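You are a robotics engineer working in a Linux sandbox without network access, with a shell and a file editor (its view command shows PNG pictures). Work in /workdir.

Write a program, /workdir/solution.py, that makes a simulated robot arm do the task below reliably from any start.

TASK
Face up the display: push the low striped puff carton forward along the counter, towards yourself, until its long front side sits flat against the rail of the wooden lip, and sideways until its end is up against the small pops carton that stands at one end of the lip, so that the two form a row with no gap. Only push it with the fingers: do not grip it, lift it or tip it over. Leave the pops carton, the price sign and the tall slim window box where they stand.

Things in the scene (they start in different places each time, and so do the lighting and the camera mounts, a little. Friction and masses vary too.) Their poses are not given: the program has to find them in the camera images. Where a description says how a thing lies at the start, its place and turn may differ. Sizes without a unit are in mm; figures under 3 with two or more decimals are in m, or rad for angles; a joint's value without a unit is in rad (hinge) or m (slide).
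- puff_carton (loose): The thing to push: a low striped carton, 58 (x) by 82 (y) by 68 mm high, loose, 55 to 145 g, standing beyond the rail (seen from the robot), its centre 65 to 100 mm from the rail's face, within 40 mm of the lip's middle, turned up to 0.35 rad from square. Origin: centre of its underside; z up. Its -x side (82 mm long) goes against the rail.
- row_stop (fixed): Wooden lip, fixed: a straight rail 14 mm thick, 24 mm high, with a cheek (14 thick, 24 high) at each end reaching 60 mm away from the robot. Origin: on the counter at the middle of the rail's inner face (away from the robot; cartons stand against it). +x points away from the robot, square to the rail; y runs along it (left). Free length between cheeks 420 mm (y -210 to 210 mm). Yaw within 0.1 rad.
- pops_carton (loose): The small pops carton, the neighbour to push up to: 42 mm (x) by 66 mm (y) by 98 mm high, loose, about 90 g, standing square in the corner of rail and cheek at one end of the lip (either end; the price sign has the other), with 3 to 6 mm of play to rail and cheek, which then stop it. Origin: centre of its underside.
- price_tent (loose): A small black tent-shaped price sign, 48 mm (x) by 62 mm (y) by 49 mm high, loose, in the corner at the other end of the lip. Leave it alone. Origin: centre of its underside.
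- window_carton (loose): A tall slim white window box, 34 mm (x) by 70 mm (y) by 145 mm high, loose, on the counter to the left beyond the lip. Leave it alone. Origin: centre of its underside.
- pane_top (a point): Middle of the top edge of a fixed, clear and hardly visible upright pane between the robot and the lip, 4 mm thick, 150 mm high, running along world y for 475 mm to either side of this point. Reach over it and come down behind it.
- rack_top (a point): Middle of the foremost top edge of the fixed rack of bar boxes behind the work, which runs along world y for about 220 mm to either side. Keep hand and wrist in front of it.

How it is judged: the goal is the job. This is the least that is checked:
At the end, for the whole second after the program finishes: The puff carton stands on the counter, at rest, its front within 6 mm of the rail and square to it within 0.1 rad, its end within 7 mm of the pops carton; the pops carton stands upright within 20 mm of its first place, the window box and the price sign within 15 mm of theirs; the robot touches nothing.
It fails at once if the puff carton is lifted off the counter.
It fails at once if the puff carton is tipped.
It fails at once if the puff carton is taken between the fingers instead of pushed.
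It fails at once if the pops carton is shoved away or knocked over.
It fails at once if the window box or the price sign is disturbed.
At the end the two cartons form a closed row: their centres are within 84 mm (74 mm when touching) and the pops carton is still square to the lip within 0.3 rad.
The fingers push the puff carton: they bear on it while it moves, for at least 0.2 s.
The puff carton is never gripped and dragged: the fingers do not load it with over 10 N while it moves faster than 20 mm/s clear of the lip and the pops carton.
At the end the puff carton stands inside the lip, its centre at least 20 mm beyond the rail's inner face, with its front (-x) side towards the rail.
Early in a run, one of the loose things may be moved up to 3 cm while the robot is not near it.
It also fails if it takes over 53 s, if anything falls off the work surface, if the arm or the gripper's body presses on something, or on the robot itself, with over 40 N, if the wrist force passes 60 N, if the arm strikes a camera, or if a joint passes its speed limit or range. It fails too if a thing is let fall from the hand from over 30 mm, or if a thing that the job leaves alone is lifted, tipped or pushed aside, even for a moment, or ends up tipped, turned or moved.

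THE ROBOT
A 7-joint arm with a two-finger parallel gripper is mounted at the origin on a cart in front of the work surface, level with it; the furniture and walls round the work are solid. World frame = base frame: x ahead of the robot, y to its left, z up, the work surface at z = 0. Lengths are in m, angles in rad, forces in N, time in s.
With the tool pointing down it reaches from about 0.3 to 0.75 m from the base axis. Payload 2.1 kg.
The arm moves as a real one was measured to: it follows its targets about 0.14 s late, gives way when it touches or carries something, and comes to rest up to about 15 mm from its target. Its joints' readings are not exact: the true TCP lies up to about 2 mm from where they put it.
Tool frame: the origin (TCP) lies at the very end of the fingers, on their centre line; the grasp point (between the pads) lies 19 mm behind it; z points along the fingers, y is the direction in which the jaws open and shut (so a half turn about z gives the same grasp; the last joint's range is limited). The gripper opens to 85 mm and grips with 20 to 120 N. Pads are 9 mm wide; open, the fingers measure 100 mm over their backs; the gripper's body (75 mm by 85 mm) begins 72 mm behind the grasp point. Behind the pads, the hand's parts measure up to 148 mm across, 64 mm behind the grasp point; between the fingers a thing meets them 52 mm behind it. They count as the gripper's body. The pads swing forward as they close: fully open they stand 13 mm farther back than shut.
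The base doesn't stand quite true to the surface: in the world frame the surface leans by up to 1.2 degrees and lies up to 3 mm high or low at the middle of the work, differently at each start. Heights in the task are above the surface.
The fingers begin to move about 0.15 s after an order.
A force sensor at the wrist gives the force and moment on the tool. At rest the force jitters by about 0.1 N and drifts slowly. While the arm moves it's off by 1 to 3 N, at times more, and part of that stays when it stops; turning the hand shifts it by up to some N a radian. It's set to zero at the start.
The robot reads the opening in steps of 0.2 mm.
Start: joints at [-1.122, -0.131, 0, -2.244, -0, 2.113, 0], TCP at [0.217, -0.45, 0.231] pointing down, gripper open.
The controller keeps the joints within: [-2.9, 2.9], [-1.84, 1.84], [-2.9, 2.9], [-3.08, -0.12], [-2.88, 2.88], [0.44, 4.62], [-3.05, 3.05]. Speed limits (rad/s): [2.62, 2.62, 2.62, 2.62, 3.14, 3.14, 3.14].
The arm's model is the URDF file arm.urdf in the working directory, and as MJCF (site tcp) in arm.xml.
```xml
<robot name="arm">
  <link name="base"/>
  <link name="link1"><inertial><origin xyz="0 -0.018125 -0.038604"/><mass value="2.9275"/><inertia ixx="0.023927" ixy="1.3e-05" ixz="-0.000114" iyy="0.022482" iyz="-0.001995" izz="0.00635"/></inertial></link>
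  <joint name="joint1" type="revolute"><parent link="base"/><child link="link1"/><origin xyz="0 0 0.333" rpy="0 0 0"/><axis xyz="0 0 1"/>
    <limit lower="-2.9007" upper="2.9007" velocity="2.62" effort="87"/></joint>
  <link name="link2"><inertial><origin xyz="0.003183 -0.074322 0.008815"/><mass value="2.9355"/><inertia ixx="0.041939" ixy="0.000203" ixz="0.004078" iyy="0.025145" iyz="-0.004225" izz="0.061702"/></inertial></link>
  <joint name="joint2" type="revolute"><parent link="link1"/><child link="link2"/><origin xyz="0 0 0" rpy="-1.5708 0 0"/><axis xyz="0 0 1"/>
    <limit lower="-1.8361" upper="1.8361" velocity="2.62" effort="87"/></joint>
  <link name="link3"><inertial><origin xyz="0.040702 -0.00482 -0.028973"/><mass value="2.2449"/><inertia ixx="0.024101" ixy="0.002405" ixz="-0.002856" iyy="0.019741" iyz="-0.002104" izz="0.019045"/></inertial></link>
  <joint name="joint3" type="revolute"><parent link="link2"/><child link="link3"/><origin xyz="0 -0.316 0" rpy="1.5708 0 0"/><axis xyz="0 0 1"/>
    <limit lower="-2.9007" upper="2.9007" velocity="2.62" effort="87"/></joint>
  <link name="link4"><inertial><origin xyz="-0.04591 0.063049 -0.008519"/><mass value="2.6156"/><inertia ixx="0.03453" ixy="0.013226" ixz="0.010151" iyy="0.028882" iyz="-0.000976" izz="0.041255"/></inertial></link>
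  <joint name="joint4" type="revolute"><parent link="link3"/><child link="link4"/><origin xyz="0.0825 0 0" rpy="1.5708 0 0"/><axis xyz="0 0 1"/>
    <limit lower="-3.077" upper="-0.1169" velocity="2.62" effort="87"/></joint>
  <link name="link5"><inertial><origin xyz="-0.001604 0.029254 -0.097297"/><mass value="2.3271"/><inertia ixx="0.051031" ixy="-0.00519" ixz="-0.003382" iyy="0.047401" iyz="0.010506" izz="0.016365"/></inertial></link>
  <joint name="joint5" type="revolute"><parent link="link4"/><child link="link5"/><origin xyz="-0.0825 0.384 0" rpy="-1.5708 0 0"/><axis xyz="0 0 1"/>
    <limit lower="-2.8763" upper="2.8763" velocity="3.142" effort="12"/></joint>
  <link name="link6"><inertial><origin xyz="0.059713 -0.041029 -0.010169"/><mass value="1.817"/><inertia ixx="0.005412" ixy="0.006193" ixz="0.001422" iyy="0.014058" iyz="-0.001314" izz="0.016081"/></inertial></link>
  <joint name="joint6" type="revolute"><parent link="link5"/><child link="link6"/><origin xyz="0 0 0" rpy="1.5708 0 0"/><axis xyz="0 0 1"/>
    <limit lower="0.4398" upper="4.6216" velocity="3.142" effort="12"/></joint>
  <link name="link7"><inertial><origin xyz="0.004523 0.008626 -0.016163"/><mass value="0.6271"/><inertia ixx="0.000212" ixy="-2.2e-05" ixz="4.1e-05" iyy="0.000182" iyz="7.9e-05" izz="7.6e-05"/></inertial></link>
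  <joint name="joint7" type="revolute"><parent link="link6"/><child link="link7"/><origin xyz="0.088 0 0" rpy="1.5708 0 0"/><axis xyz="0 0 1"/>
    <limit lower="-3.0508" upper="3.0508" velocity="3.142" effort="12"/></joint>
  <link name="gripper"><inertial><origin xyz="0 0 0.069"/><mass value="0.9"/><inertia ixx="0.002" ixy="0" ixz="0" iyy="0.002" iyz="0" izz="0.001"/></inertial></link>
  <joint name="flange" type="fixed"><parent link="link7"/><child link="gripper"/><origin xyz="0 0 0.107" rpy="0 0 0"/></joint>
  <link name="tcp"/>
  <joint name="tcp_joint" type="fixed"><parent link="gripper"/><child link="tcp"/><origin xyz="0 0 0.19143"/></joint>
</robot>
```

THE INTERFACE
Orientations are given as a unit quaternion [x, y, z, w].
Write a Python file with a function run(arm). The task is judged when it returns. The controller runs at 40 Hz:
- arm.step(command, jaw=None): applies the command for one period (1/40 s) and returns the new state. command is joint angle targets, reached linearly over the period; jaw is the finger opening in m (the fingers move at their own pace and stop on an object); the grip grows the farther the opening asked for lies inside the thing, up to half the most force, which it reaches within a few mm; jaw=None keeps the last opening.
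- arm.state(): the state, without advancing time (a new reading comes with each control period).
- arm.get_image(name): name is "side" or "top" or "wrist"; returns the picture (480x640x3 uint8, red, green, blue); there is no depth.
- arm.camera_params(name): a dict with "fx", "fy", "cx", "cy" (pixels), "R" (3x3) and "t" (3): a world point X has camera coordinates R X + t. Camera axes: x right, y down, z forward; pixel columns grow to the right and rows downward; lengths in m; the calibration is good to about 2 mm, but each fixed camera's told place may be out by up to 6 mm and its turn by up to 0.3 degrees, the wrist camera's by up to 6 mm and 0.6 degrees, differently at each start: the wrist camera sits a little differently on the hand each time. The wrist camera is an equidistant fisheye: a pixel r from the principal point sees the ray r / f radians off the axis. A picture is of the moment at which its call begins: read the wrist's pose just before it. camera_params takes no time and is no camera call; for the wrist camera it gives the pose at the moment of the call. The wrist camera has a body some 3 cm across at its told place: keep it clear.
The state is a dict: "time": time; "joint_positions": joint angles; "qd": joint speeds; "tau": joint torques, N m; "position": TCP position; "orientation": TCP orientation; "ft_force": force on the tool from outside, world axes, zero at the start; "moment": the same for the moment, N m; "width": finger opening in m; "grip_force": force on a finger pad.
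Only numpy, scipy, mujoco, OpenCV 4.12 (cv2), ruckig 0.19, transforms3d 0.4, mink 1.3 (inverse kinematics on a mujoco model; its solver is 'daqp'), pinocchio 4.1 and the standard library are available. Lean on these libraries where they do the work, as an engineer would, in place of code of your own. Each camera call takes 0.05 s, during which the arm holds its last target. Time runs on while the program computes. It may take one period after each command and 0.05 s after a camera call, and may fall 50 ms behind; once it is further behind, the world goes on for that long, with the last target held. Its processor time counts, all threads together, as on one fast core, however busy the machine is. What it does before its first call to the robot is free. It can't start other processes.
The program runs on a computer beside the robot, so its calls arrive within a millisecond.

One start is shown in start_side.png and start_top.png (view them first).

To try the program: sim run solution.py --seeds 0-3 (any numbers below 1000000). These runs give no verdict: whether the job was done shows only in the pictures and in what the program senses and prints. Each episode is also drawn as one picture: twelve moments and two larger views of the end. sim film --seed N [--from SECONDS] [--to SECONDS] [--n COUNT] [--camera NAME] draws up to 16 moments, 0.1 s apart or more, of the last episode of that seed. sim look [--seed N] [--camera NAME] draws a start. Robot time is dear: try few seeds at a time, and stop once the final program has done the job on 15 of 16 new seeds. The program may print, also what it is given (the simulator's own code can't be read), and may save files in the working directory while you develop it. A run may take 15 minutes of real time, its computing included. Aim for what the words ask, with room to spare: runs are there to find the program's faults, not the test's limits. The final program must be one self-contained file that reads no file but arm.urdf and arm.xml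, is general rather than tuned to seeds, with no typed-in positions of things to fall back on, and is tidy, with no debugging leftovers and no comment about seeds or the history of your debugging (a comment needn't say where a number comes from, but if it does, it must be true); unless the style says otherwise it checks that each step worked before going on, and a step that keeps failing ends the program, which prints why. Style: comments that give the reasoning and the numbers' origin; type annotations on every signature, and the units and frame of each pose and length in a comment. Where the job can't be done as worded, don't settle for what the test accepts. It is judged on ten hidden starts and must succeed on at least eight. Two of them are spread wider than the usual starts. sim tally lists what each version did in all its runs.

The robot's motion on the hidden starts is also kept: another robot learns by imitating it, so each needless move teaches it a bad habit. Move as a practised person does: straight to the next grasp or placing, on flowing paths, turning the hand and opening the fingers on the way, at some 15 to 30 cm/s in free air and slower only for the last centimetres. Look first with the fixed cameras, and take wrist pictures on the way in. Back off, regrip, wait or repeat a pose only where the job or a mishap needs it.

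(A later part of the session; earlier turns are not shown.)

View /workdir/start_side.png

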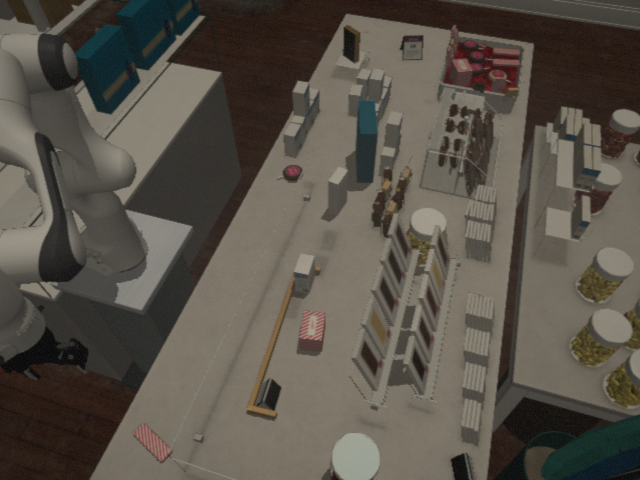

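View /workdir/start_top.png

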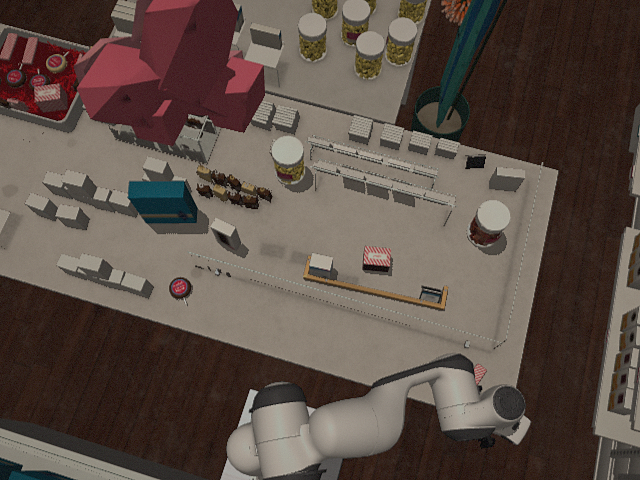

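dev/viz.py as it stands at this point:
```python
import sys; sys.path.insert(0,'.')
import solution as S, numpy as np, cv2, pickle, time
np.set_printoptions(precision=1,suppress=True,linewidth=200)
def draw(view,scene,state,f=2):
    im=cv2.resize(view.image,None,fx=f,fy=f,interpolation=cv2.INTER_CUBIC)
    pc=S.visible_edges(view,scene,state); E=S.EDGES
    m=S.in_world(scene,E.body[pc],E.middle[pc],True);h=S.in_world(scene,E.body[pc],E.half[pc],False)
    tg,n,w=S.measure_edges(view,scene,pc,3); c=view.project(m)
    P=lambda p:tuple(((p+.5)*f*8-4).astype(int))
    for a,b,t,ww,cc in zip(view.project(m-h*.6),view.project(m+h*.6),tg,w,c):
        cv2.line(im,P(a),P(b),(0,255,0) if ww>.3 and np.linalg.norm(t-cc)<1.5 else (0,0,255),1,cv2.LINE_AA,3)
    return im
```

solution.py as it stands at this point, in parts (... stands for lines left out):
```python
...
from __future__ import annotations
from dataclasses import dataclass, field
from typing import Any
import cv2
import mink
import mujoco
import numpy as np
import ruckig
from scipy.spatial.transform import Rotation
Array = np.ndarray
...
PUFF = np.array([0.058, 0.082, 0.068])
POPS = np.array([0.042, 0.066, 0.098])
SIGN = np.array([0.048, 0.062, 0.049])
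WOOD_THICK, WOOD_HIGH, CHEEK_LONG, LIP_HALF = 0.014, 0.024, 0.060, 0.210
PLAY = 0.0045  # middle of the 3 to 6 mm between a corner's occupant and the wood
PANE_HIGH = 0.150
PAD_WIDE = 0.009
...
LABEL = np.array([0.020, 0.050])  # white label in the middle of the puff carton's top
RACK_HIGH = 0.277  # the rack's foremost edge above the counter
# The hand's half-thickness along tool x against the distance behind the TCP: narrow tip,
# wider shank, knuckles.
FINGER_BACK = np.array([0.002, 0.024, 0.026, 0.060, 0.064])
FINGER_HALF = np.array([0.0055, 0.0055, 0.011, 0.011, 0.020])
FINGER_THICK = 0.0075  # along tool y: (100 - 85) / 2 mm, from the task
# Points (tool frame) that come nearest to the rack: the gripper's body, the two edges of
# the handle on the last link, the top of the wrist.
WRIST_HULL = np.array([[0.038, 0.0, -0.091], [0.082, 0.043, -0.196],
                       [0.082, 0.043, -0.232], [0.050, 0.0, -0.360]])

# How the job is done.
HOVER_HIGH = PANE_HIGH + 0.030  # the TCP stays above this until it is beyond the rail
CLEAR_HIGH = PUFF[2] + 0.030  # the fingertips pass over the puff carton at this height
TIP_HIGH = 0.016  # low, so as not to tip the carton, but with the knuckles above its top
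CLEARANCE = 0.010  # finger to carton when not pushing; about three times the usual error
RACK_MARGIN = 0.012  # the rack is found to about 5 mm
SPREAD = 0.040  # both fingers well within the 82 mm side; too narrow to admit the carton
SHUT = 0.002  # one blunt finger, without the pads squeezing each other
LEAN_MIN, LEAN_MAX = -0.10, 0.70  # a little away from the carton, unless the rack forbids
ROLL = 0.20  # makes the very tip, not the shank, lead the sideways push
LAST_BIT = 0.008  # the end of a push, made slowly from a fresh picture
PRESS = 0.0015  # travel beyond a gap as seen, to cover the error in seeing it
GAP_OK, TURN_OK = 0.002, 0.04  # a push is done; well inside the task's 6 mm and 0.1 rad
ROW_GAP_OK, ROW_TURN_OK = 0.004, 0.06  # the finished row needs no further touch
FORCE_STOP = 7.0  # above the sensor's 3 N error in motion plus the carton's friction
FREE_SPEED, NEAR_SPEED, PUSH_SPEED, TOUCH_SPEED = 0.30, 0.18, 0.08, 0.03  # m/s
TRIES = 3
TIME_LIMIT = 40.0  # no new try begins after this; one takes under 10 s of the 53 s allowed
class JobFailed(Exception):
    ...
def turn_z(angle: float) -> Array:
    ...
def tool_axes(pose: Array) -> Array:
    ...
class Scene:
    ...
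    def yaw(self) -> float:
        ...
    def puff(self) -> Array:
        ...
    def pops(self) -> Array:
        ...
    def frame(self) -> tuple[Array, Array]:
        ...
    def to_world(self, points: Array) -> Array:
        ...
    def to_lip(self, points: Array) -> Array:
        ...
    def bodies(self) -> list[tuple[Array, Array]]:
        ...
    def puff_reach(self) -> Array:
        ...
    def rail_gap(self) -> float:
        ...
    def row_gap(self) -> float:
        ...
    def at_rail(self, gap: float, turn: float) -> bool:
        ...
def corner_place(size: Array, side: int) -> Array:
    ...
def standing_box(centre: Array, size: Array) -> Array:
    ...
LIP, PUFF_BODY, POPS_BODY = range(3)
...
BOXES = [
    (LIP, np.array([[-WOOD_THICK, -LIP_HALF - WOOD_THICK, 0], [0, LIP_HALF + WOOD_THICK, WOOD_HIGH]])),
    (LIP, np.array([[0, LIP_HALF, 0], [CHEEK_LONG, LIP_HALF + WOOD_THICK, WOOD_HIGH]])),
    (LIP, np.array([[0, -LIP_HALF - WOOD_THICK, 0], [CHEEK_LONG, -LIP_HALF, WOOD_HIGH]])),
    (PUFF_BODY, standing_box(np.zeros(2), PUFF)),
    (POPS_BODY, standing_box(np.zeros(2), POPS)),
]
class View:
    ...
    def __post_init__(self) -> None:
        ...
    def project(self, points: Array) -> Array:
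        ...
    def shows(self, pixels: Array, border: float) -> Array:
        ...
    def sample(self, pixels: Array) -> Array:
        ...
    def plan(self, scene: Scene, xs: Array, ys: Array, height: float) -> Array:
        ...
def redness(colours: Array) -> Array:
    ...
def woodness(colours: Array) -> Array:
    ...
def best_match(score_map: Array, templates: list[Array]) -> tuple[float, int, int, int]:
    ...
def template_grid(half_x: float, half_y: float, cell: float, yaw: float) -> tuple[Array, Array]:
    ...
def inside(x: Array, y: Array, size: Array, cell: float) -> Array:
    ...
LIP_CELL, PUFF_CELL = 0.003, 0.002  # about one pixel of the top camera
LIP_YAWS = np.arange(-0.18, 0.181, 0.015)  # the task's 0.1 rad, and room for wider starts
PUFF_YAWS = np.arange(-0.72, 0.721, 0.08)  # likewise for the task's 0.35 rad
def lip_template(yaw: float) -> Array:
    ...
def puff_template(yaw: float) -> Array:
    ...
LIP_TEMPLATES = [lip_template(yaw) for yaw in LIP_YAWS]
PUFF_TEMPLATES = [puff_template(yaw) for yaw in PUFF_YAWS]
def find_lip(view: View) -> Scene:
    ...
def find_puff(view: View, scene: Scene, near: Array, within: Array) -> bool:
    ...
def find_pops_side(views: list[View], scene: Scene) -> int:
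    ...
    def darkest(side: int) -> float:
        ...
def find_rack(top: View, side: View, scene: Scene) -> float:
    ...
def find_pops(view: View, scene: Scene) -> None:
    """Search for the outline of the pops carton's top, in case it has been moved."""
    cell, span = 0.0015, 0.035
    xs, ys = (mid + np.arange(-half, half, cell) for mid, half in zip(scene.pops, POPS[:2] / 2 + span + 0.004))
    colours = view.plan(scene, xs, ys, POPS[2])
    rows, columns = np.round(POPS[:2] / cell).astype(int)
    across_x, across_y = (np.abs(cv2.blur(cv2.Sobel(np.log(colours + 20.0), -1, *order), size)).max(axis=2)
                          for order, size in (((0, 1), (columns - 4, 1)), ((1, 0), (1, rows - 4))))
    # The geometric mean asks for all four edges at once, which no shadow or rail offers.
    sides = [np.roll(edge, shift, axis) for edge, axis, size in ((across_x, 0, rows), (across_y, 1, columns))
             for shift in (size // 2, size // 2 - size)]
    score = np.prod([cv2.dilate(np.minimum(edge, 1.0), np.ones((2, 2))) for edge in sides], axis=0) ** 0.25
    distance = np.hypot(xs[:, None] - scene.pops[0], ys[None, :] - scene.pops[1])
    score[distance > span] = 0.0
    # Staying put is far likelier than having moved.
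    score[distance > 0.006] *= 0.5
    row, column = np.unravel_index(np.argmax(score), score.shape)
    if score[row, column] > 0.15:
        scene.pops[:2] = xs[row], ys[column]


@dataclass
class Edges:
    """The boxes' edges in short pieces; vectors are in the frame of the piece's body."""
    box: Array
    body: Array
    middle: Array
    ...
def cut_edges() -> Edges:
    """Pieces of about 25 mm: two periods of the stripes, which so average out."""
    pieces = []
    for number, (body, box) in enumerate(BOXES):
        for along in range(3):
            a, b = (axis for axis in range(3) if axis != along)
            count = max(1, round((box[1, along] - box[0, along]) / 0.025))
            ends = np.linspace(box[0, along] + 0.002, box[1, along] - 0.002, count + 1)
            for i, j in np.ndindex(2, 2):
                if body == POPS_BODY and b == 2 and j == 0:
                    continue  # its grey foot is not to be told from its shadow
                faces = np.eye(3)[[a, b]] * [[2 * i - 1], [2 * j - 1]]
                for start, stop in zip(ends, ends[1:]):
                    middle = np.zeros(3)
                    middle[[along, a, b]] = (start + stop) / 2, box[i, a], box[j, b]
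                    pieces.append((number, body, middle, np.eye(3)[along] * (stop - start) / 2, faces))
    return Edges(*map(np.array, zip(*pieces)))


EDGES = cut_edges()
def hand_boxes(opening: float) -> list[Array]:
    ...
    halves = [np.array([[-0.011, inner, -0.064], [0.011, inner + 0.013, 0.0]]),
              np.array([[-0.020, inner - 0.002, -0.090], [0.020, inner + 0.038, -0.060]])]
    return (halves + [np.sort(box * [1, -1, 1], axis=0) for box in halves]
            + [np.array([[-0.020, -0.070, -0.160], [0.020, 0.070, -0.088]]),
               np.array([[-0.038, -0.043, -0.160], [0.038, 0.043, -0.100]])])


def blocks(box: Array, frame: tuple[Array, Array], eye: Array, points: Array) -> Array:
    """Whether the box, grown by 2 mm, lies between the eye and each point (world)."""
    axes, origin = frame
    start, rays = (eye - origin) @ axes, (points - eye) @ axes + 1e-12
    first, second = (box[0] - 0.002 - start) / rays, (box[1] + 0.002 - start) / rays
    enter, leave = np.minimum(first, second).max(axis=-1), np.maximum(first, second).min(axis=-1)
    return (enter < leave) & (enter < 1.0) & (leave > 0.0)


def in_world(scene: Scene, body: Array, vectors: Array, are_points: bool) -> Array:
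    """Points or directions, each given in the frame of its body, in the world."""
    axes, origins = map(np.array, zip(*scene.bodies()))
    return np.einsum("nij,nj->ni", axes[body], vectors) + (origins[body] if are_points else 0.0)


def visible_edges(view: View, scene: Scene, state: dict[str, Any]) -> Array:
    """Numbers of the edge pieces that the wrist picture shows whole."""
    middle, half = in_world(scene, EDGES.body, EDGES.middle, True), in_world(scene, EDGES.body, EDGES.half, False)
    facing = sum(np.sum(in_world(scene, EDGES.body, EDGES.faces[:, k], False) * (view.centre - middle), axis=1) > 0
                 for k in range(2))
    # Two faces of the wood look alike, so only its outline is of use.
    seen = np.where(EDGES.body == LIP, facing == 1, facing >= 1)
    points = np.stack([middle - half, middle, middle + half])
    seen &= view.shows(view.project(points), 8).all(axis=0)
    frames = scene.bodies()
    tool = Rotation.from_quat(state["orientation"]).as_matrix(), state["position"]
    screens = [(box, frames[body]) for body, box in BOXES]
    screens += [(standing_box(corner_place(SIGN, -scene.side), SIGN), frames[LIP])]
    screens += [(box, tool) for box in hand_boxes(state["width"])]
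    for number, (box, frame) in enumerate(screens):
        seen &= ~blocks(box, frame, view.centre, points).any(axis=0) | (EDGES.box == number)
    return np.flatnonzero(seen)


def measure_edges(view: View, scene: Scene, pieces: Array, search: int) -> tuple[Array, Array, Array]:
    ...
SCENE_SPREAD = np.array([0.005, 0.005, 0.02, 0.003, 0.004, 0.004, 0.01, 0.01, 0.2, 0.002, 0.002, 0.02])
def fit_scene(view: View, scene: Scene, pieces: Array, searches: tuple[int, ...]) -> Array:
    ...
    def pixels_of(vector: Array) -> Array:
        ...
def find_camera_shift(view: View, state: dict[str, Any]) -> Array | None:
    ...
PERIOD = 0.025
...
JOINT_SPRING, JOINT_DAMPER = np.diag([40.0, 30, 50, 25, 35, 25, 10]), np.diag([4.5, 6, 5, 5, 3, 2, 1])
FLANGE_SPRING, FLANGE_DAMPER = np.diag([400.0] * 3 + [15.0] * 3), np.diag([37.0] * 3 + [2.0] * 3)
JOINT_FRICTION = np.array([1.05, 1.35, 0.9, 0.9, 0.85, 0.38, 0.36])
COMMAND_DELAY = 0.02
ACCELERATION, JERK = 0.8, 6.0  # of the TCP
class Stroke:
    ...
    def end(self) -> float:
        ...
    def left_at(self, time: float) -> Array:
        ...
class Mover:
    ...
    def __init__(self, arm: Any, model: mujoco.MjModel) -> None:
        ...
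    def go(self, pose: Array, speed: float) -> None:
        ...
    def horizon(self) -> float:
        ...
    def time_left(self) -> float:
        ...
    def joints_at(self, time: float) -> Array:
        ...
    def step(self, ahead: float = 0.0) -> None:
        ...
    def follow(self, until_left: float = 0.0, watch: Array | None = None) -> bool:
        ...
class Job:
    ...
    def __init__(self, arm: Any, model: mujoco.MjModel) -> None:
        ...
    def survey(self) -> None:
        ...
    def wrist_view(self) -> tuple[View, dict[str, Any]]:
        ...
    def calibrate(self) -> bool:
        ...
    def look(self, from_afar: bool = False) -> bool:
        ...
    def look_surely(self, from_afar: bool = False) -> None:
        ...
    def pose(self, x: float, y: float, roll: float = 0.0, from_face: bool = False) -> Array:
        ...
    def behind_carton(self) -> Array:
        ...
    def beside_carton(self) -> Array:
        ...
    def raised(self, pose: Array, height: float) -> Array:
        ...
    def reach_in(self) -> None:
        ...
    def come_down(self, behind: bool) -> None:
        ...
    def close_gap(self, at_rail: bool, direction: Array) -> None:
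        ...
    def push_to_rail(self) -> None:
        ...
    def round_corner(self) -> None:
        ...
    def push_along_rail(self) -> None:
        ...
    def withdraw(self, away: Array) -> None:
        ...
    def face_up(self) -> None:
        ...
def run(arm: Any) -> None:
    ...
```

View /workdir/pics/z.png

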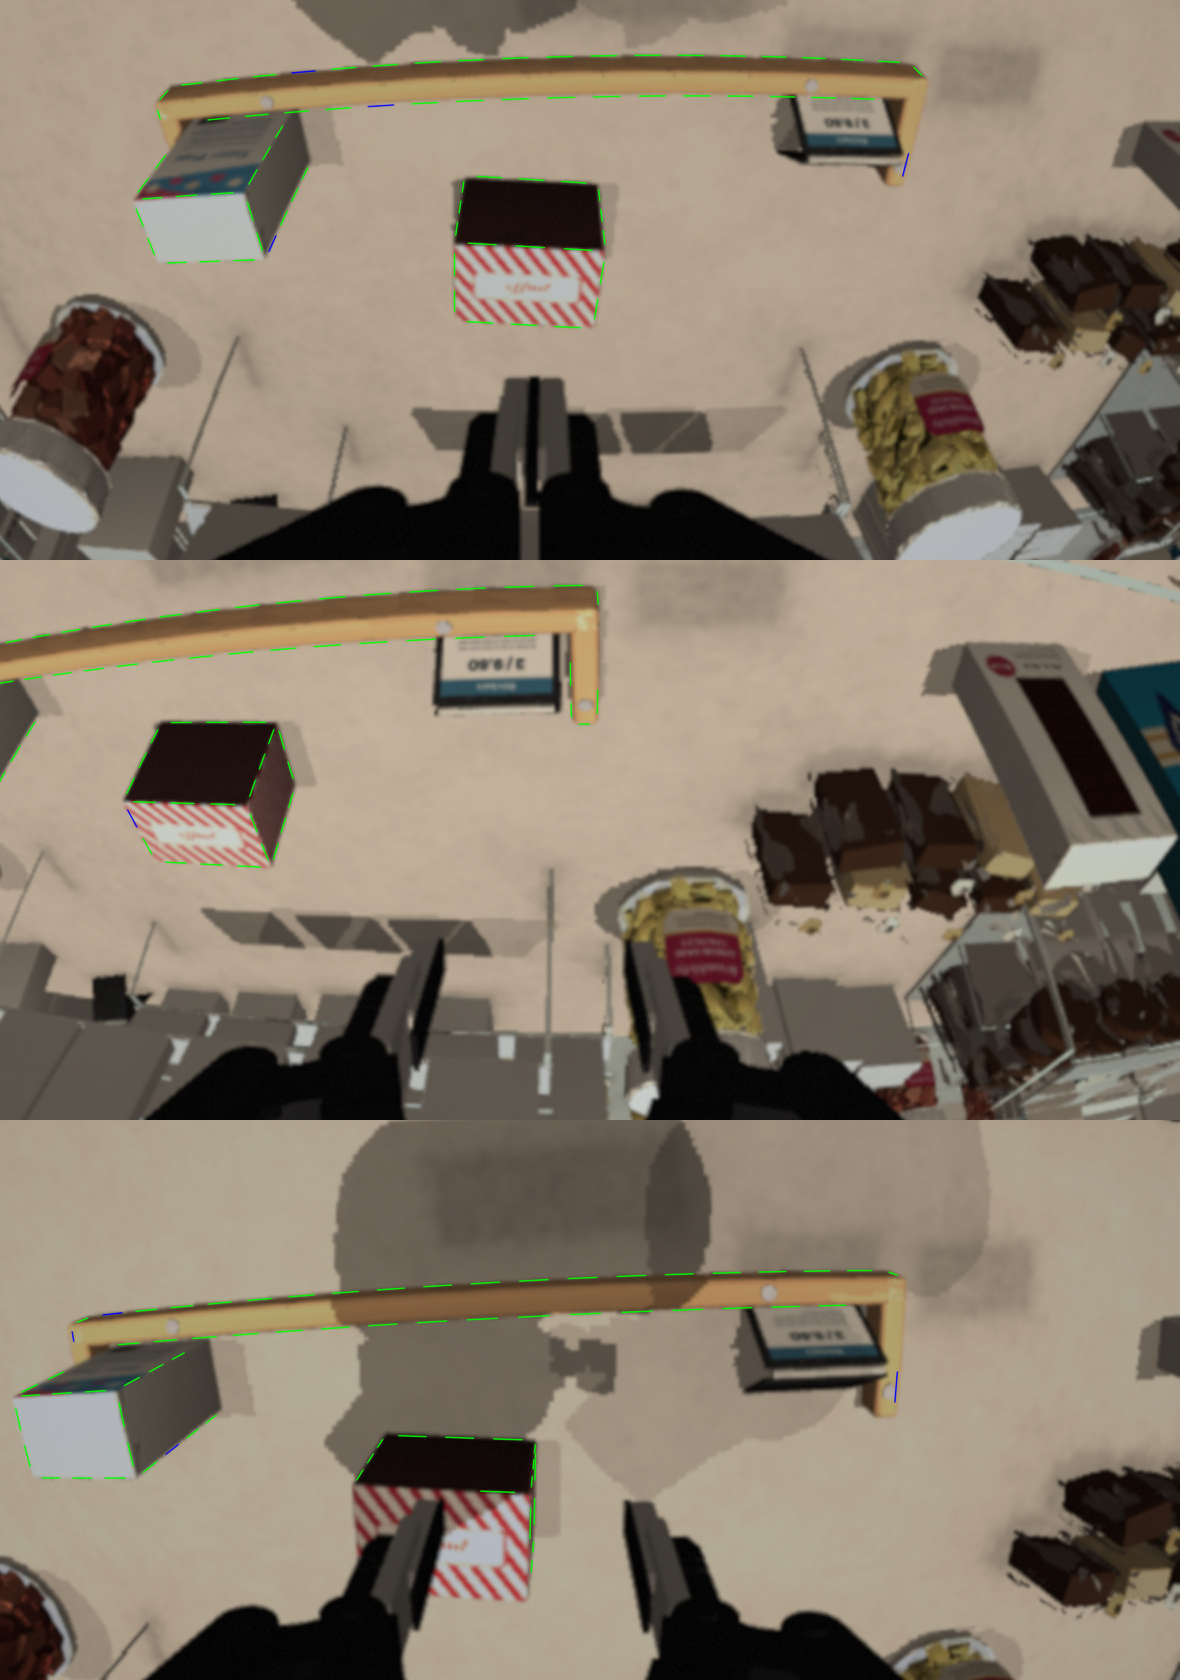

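```bash
cd /workdir; python - <<'E'
s=open('solution.py').read()
s=s.replace('''# Points (tool frame) that come nearest to the rack: the gripper's body, the two edges of
# the handle on the last link, the top of the wrist.
WRIST_HULL = np.array([[0.038, 0.0, -0.091], [0.082, 0.043, -0.196],
                       [0.082, 0.043, -0.232], [0.050, 0.0, -0.360]])''','''# Points (tool frame) that come nearest to the rack, which overhangs and leaves more room
# lower down: the two edges of the handle on the last link, and the top of the wrist.
WRIST_HULL = np.array([[0.082, 0.043, -0.196], [0.082, 0.043, -0.232], [0.050, 0.0, -0.360]])''')
s=s.replace('''    screens = [(box, frames[body]) for body, box in BOXES]
    screens += [(standing_box(corner_place(SIGN, -scene.side), SIGN), frames[LIP])]
    screens += [(box, tool) for box in hand_boxes(state["width"])]
    for number, (box, frame) in enumerate(screens):
        seen &= ~blocks(box, frame, view.centre, points).any(axis=0) | (EDGES.box == number)
    return np.flatnonzero(seen)''','''    screens = [(body, box, frames[body]) for body, box in BOXES]
    screens += [(-1, standing_box(corner_place(SIGN, -scene.side), SIGN), frames[LIP])]
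    screens += [(-1, box, tool) for box in hand_boxes(state["width"])]
    pieces = np.flatnonzero(seen)
    for body, box, frame in screens:
        hidden = blocks(box, frame, view.centre, points[:, pieces]).any(axis=0)
        pieces = pieces[~hidden | (EDGES.body[pieces] == body)]
    return pieces''')
s=s.replace("    box: Array\n    body: Array\n","    body: Array\n").replace("for number, (body, box) in enumerate(BOXES):","for body, box in BOXES:").replace("pieces.append((number, body,","pieces.append((body,")
s=s.replace('''                faces = np.eye(3)''','''                if body == LIP and box[i, a] == 0.0 and a == 0 and box[1, 0] > 0.0:
                    continue  # a cheek joins the rail here
                faces = np.eye(3)''')
open('solution.py','w').write(s)
E
cat > dev/prof.py <<'E'
exec(open('dev/t1.py').read())
import cProfile,pstats
p=cProfile.Profile(); p.enable()
for i in range(10): j.look(True)
p.disable(); pstats.Stats(p).sort_stats('cumtime').print_stats(16)
E
OPENBLAS_NUM_THREADS=1 python dev/prof.py | tail -32
cat > dev/armsim.py <<'E'
from viz import *
import mujoco
class Sim:
    def __init__(s,k=1.0):
        s.m=mujoco.MjModel.from_xml_path('arm.xml'); s.m.opt.timestep=.001; s.m.opt.gravity[:]=0; s.m.dof_frictionloss[:]=np.array([1.1,1.45,1,.95,.88,.4,.38])*k; s.m.dof_solimp[:,:2]=.999; s.m.dof_solref[:,0]=.004
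        s.d=mujoco.MjData(s.m); s.d.qpos[:]=[-1.122,-.131,0,-2.244,0,2.113,0]; mujoco.mj_forward(s.m,s.d); s.c=s.d.qpos.copy(); s.buf=[s.c]*20; s.log=[]
    def state(s):
        return dict(time=s.d.time,joint_positions=s.d.qpos.copy(),position=s.d.site_xpos[0].copy(),orientation=S.Rotation.from_matrix(s.d.site_xmat[0].reshape(3,3)).as_quat(),ft_force=np.zeros(3),width=.04)
    def step(s,q,jaw=None):
        J=np.zeros((6,7)); c0=s.c; s.c=q.copy()
        for i in range(25):
            s.buf.append(c0+(q-c0)*(i+1)/25); t=s.buf.pop(0); mujoco.mj_jacBody(s.m,s.d,J[:3],J[3:],8)
            s.d.qfrc_applied[:]=(S.JOINT_SPRING+J.T@S.FLANGE_SPRING@J)@(t-s.d.qpos)-(S.JOINT_DAMPER+J.T@S.FLANGE_DAMPER@J)@s.d.qvel+np.array([.3,.8,0,-.6,0,0,0]); mujoco.mj_step(s.m,s.d)
        mv=j.mover; ref=mv.goal-sum(x.left_at(s.d.time) for x in mv.strokes)
        s.log.append(np.r_[s.d.time,ref[:3]*1e3,(s.d.site_xpos[0]-ref[:3])*1e3,abs(s.d.qvel).max()])
        return s.state()
for k in (1,.6,1.4):
    a=Sim(k); j=S.Job(a,mujoco.MjModel.from_xml_path('arm.xml')); j.scene=S.Scene(np.array([.58,0,0,0,0,0,.09,0,.1,.025,-.172,0]),-1,.773)
    def pic(*x,**kw):
        j.mover.step(ahead=.025); a.step(a.c); a.step(a.c); return True
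    j.calibrate=pic; j.look=pic
    def cg(r,d):
        j.mover.follow(.3); pic(); p=j.mover.goal.copy(); p[:3]+=d*.0095; j.mover.go(p,.03); j.mover.follow(); pic(); j.scene.puff[[0,2]]=.029,0
    j.close_gap=cg; t=time.process_time()
    j.reach_in(); j.come_down(True); j.push_to_rail(); j.round_corner(); j.push_along_rail(); j.withdraw(np.array([0,1,0])); j.mover.follow(-.2)
    L=np.array(a.log); print(k,L[-1,0],abs(L[:,4:]).max(0),L[:,4:7].std(0),abs(L[L[:,3]<90,4:]).max(0))
    if k==1: print(L[::8])
t=time.process_time(); a.step=lambda *x:a.state(); [j.mover.step() for i in range(100)]; print('step ms',(time.process_time()-t)*10)
E
OPENBLAS_NUM_THREADS=1 python dev/armsim.py
```

```text
11 [ 595.   -78.   -90.     0.     0.     0.    68.    32.  -240.    25.5  172.5    0. ] 1 0.767 0.069 [736.4 -65.6  28.  -90.  300.    0. ]
[-0.8 -2.4  3.6]
[-0.9 -2.1  2.3]
None
True [ 616.3  -47.3   43.1   -4.9    2.7    1.5   96.9   -5.1  -97.9   25.5 -174.2    1. ] 0.065
True [ 610.6  -46.    43.6   -6.8    6.6    2.8   96.6   -9.7 -108.6   26.1 -176.6   -0. ] 0.061
True [ 611.4  -48.6   39.5  -11.6    9.6    1.1   97.5  -13.5  -75.    27.9 -183.     4.4] 0.068
True [ 606.8  -43.7   44.1   -7.7   13.     1.1   97.1  -11.   -86.1   27.2 -179.2    5.2] 0.065
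         33461 function calls in 1.008 seconds

   Ordered by: cumulative time
   List reduced from 172 to 16 due to restriction <16>

   ncalls  tottime  percall  cumtime  percall filename:lineno(function)
       10    0.001    0.000    1.008    0.101 /workdir/solution.py:657(look)
       10    0.000    0.000    0.758    0.076 /workdir/solution.py:281(find_puff)
       10    0.002    0.000    0.738    0.074 /workdir/solution.py:224(best_match)
      190    0.733    0.004    0.733    0.004 {matchTemplate}
       20    0.013    0.001    0.165    0.008 /workdir/solution.py:454(fit_scene)
       50    0.033    0.001    0.092    0.002 /workdir/solution.py:424(measure_edges)
      540    0.014    0.000    0.055    0.000 /workdir/solution.py:397(in_world)
       20    0.007    0.000    0.049    0.002 /workdir/solution.py:403(visible_edges)
      310    0.003    0.000    0.045    0.000 /workdir/solution.py:461(pixels_of)
      560    0.014    0.000    0.037    0.000 /workdir/solution.py:130(bodies)
      450    0.036    0.000    0.036    0.000 /workdir/solution.py:186(project)
       10    0.004    0.000    0.033    0.003 /workdir/solution.py:324(find_pops)
       20    0.000    0.000    0.030    0.001 /workdir/solution.py:205(plan)
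     1230    0.028    0.000    0.028    0.000 {method 'reduce' of 'numpy.ufunc' objects}
      240    0.011    0.000    0.021    0.000 /workdir/solution.py:388(blocks)
       70    0.000    0.000    0.016    0.000 /workdir/solution.py:201(sample)


1 9.100000000000396 [1.3 1.6 2.4 0.9] [0.5 0.4 0.5] [1.1 1.6 1.4 0.9]
[[   0.   216.9 -450.5  231.2    0.     0.    -0.     0. ]
 [   0.2  221.3 -446.7  230.7    0.1   -0.2   -1.3    0.2]
 [   0.4  246.9 -424.3  228.2    1.1    0.1   -2.1    0.5]
 [   0.6  290.4 -386.4  223.9    0.8   -0.2   -0.2    0.6]
 [   0.8  335.4 -347.   219.5    0.    -0.3   -0.6    0.6]
 [   1.   380.5 -307.6  215.    -0.3    0.3    0.1    0.6]
 [   1.2  425.6 -268.3  210.6   -1.2   -0.5   -0.2    0.6]
 [   1.4  470.6 -228.9  206.2    0.1   -0.6   -0.2    0.5]
 [   1.6  515.7 -189.5  201.7   -0.2   -0.7    0.1    0.5]
 [   1.8  560.7 -150.2  197.3   -0.4   -0.5    0.6    0.4]
 [   2.   605.8 -110.8  192.8   -0.2   -0.5    0.5    0.5]
 [   2.2  650.9  -71.4  188.4   -0.2   -0.6    0.4    0.6]
 [   2.4  695.6  -32.4  182.8   -0.3   -0.4    0.6    0.7]
 [   2.6  727.3   -4.7  158.    -0.2    0.2    0.5    0.5]
 [   2.8  735.9    2.9  121.5    0.1    0.6    0.3    0.3]
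 [   3.   736.     2.9   97.1    0.3    0.6   -0.1    0.2]
 [   3.2  736.     2.9   70.8   -0.6    0.6   -0.     0.3]
 [   3.4  736.     2.9   37.4   -0.7    0.7    0.5    0.2]
 [   3.6  732.4    2.9   26.7    0.4    0.7    0.1    0.4]
 [   3.8  717.     2.9   24.6    0.2    0.5   -1.3    0.5]
 [   4.   701.1    2.9   22.4    0.4    0.3    0.1    0.5]
 [   4.2  685.3    2.9   20.2   -0.5    0.2    0.6    0.5]
 [   4.4  669.4    2.9   18.1   -0.3   -0.     0.4    0.5]
 [   4.6  654.4    2.9   16.2    0.2   -0.1   -0.2    0.2]
 [   4.8  647.3    2.9   16.     0.8   -0.2   -0.7    0.2]
 [   5.   644.8    2.9   16.    -0.    -0.2    0.1    0. ]
 [   5.2  648.2    2.9   16.    -1.1   -0.2    0.4    0.1]
 [   5.4  656.8    8.6   16.    -0.4   -0.3    0.8    0.4]
 [   5.6  656.9   37.4   16.     0.1   -1.    -0.4    0.8]
 [   5.8  651.2   57.6   16.     0.7    1.    -0.5    0.2]
 [   6.   629.2   58.5   16.     0.6    0.    -0.5    0.4]
 [   6.2  622.5   49.4   16.    -0.8    0.5    0.4    0.1]
 [   6.4  621.5   33.4   16.    -0.2   -0.3    0.1    0.1]
 [   6.6  620.5   17.4   16.    -0.    -0.4   -0.4    0.1]
 [   6.8  619.6    1.4   16.    -0.1    0.3    0.     0.1]
 [   7.   618.6  -14.5   16.    -0.1   -0.1    0.1    0.1]
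 [   7.2  617.7  -30.5   16.    -0.    -0.2   -0.2    0.1]
 [   7.4  617.   -43.9   16.     0.1    0.3   -0.2    0.1]
 [   7.6  617.   -50.    16.     0.     0.2   -0.1    0. ]
 [   7.8  617.   -51.    16.    -0.     0.2   -0.1    0. ]
 [   8.   617.   -45.1   16.     0.4   -0.7   -0.1    0.1]
 [   8.2  617.   -41.    27.3    0.6   -0.2   -0.3    0.2]
 [   8.4  617.   -41.    61.1    0.1   -0.3    0.3    0.3]
 [   8.6  617.   -41.    96.9   -0.7   -0.5   -0.2    0.3]
 [   8.8  617.   -41.   117.1   -0.2   -0.3   -0.2    0.1]
 [   9.   617.   -41.   118.    -0.2   -0.4   -0.1    0. ]]
0.6 9.100000000000396 [2.2 2.6 2.7 0.8] [0.9 0.9 0.9] [2.2 2.6 2.7 0.8]
1.4 9.100000000000396 [3.1 2.7 2.9 0.9] [1.1 1.  1.2] [2.4 2.7 2.9 0.9]
step ms 3.521956820000005
```

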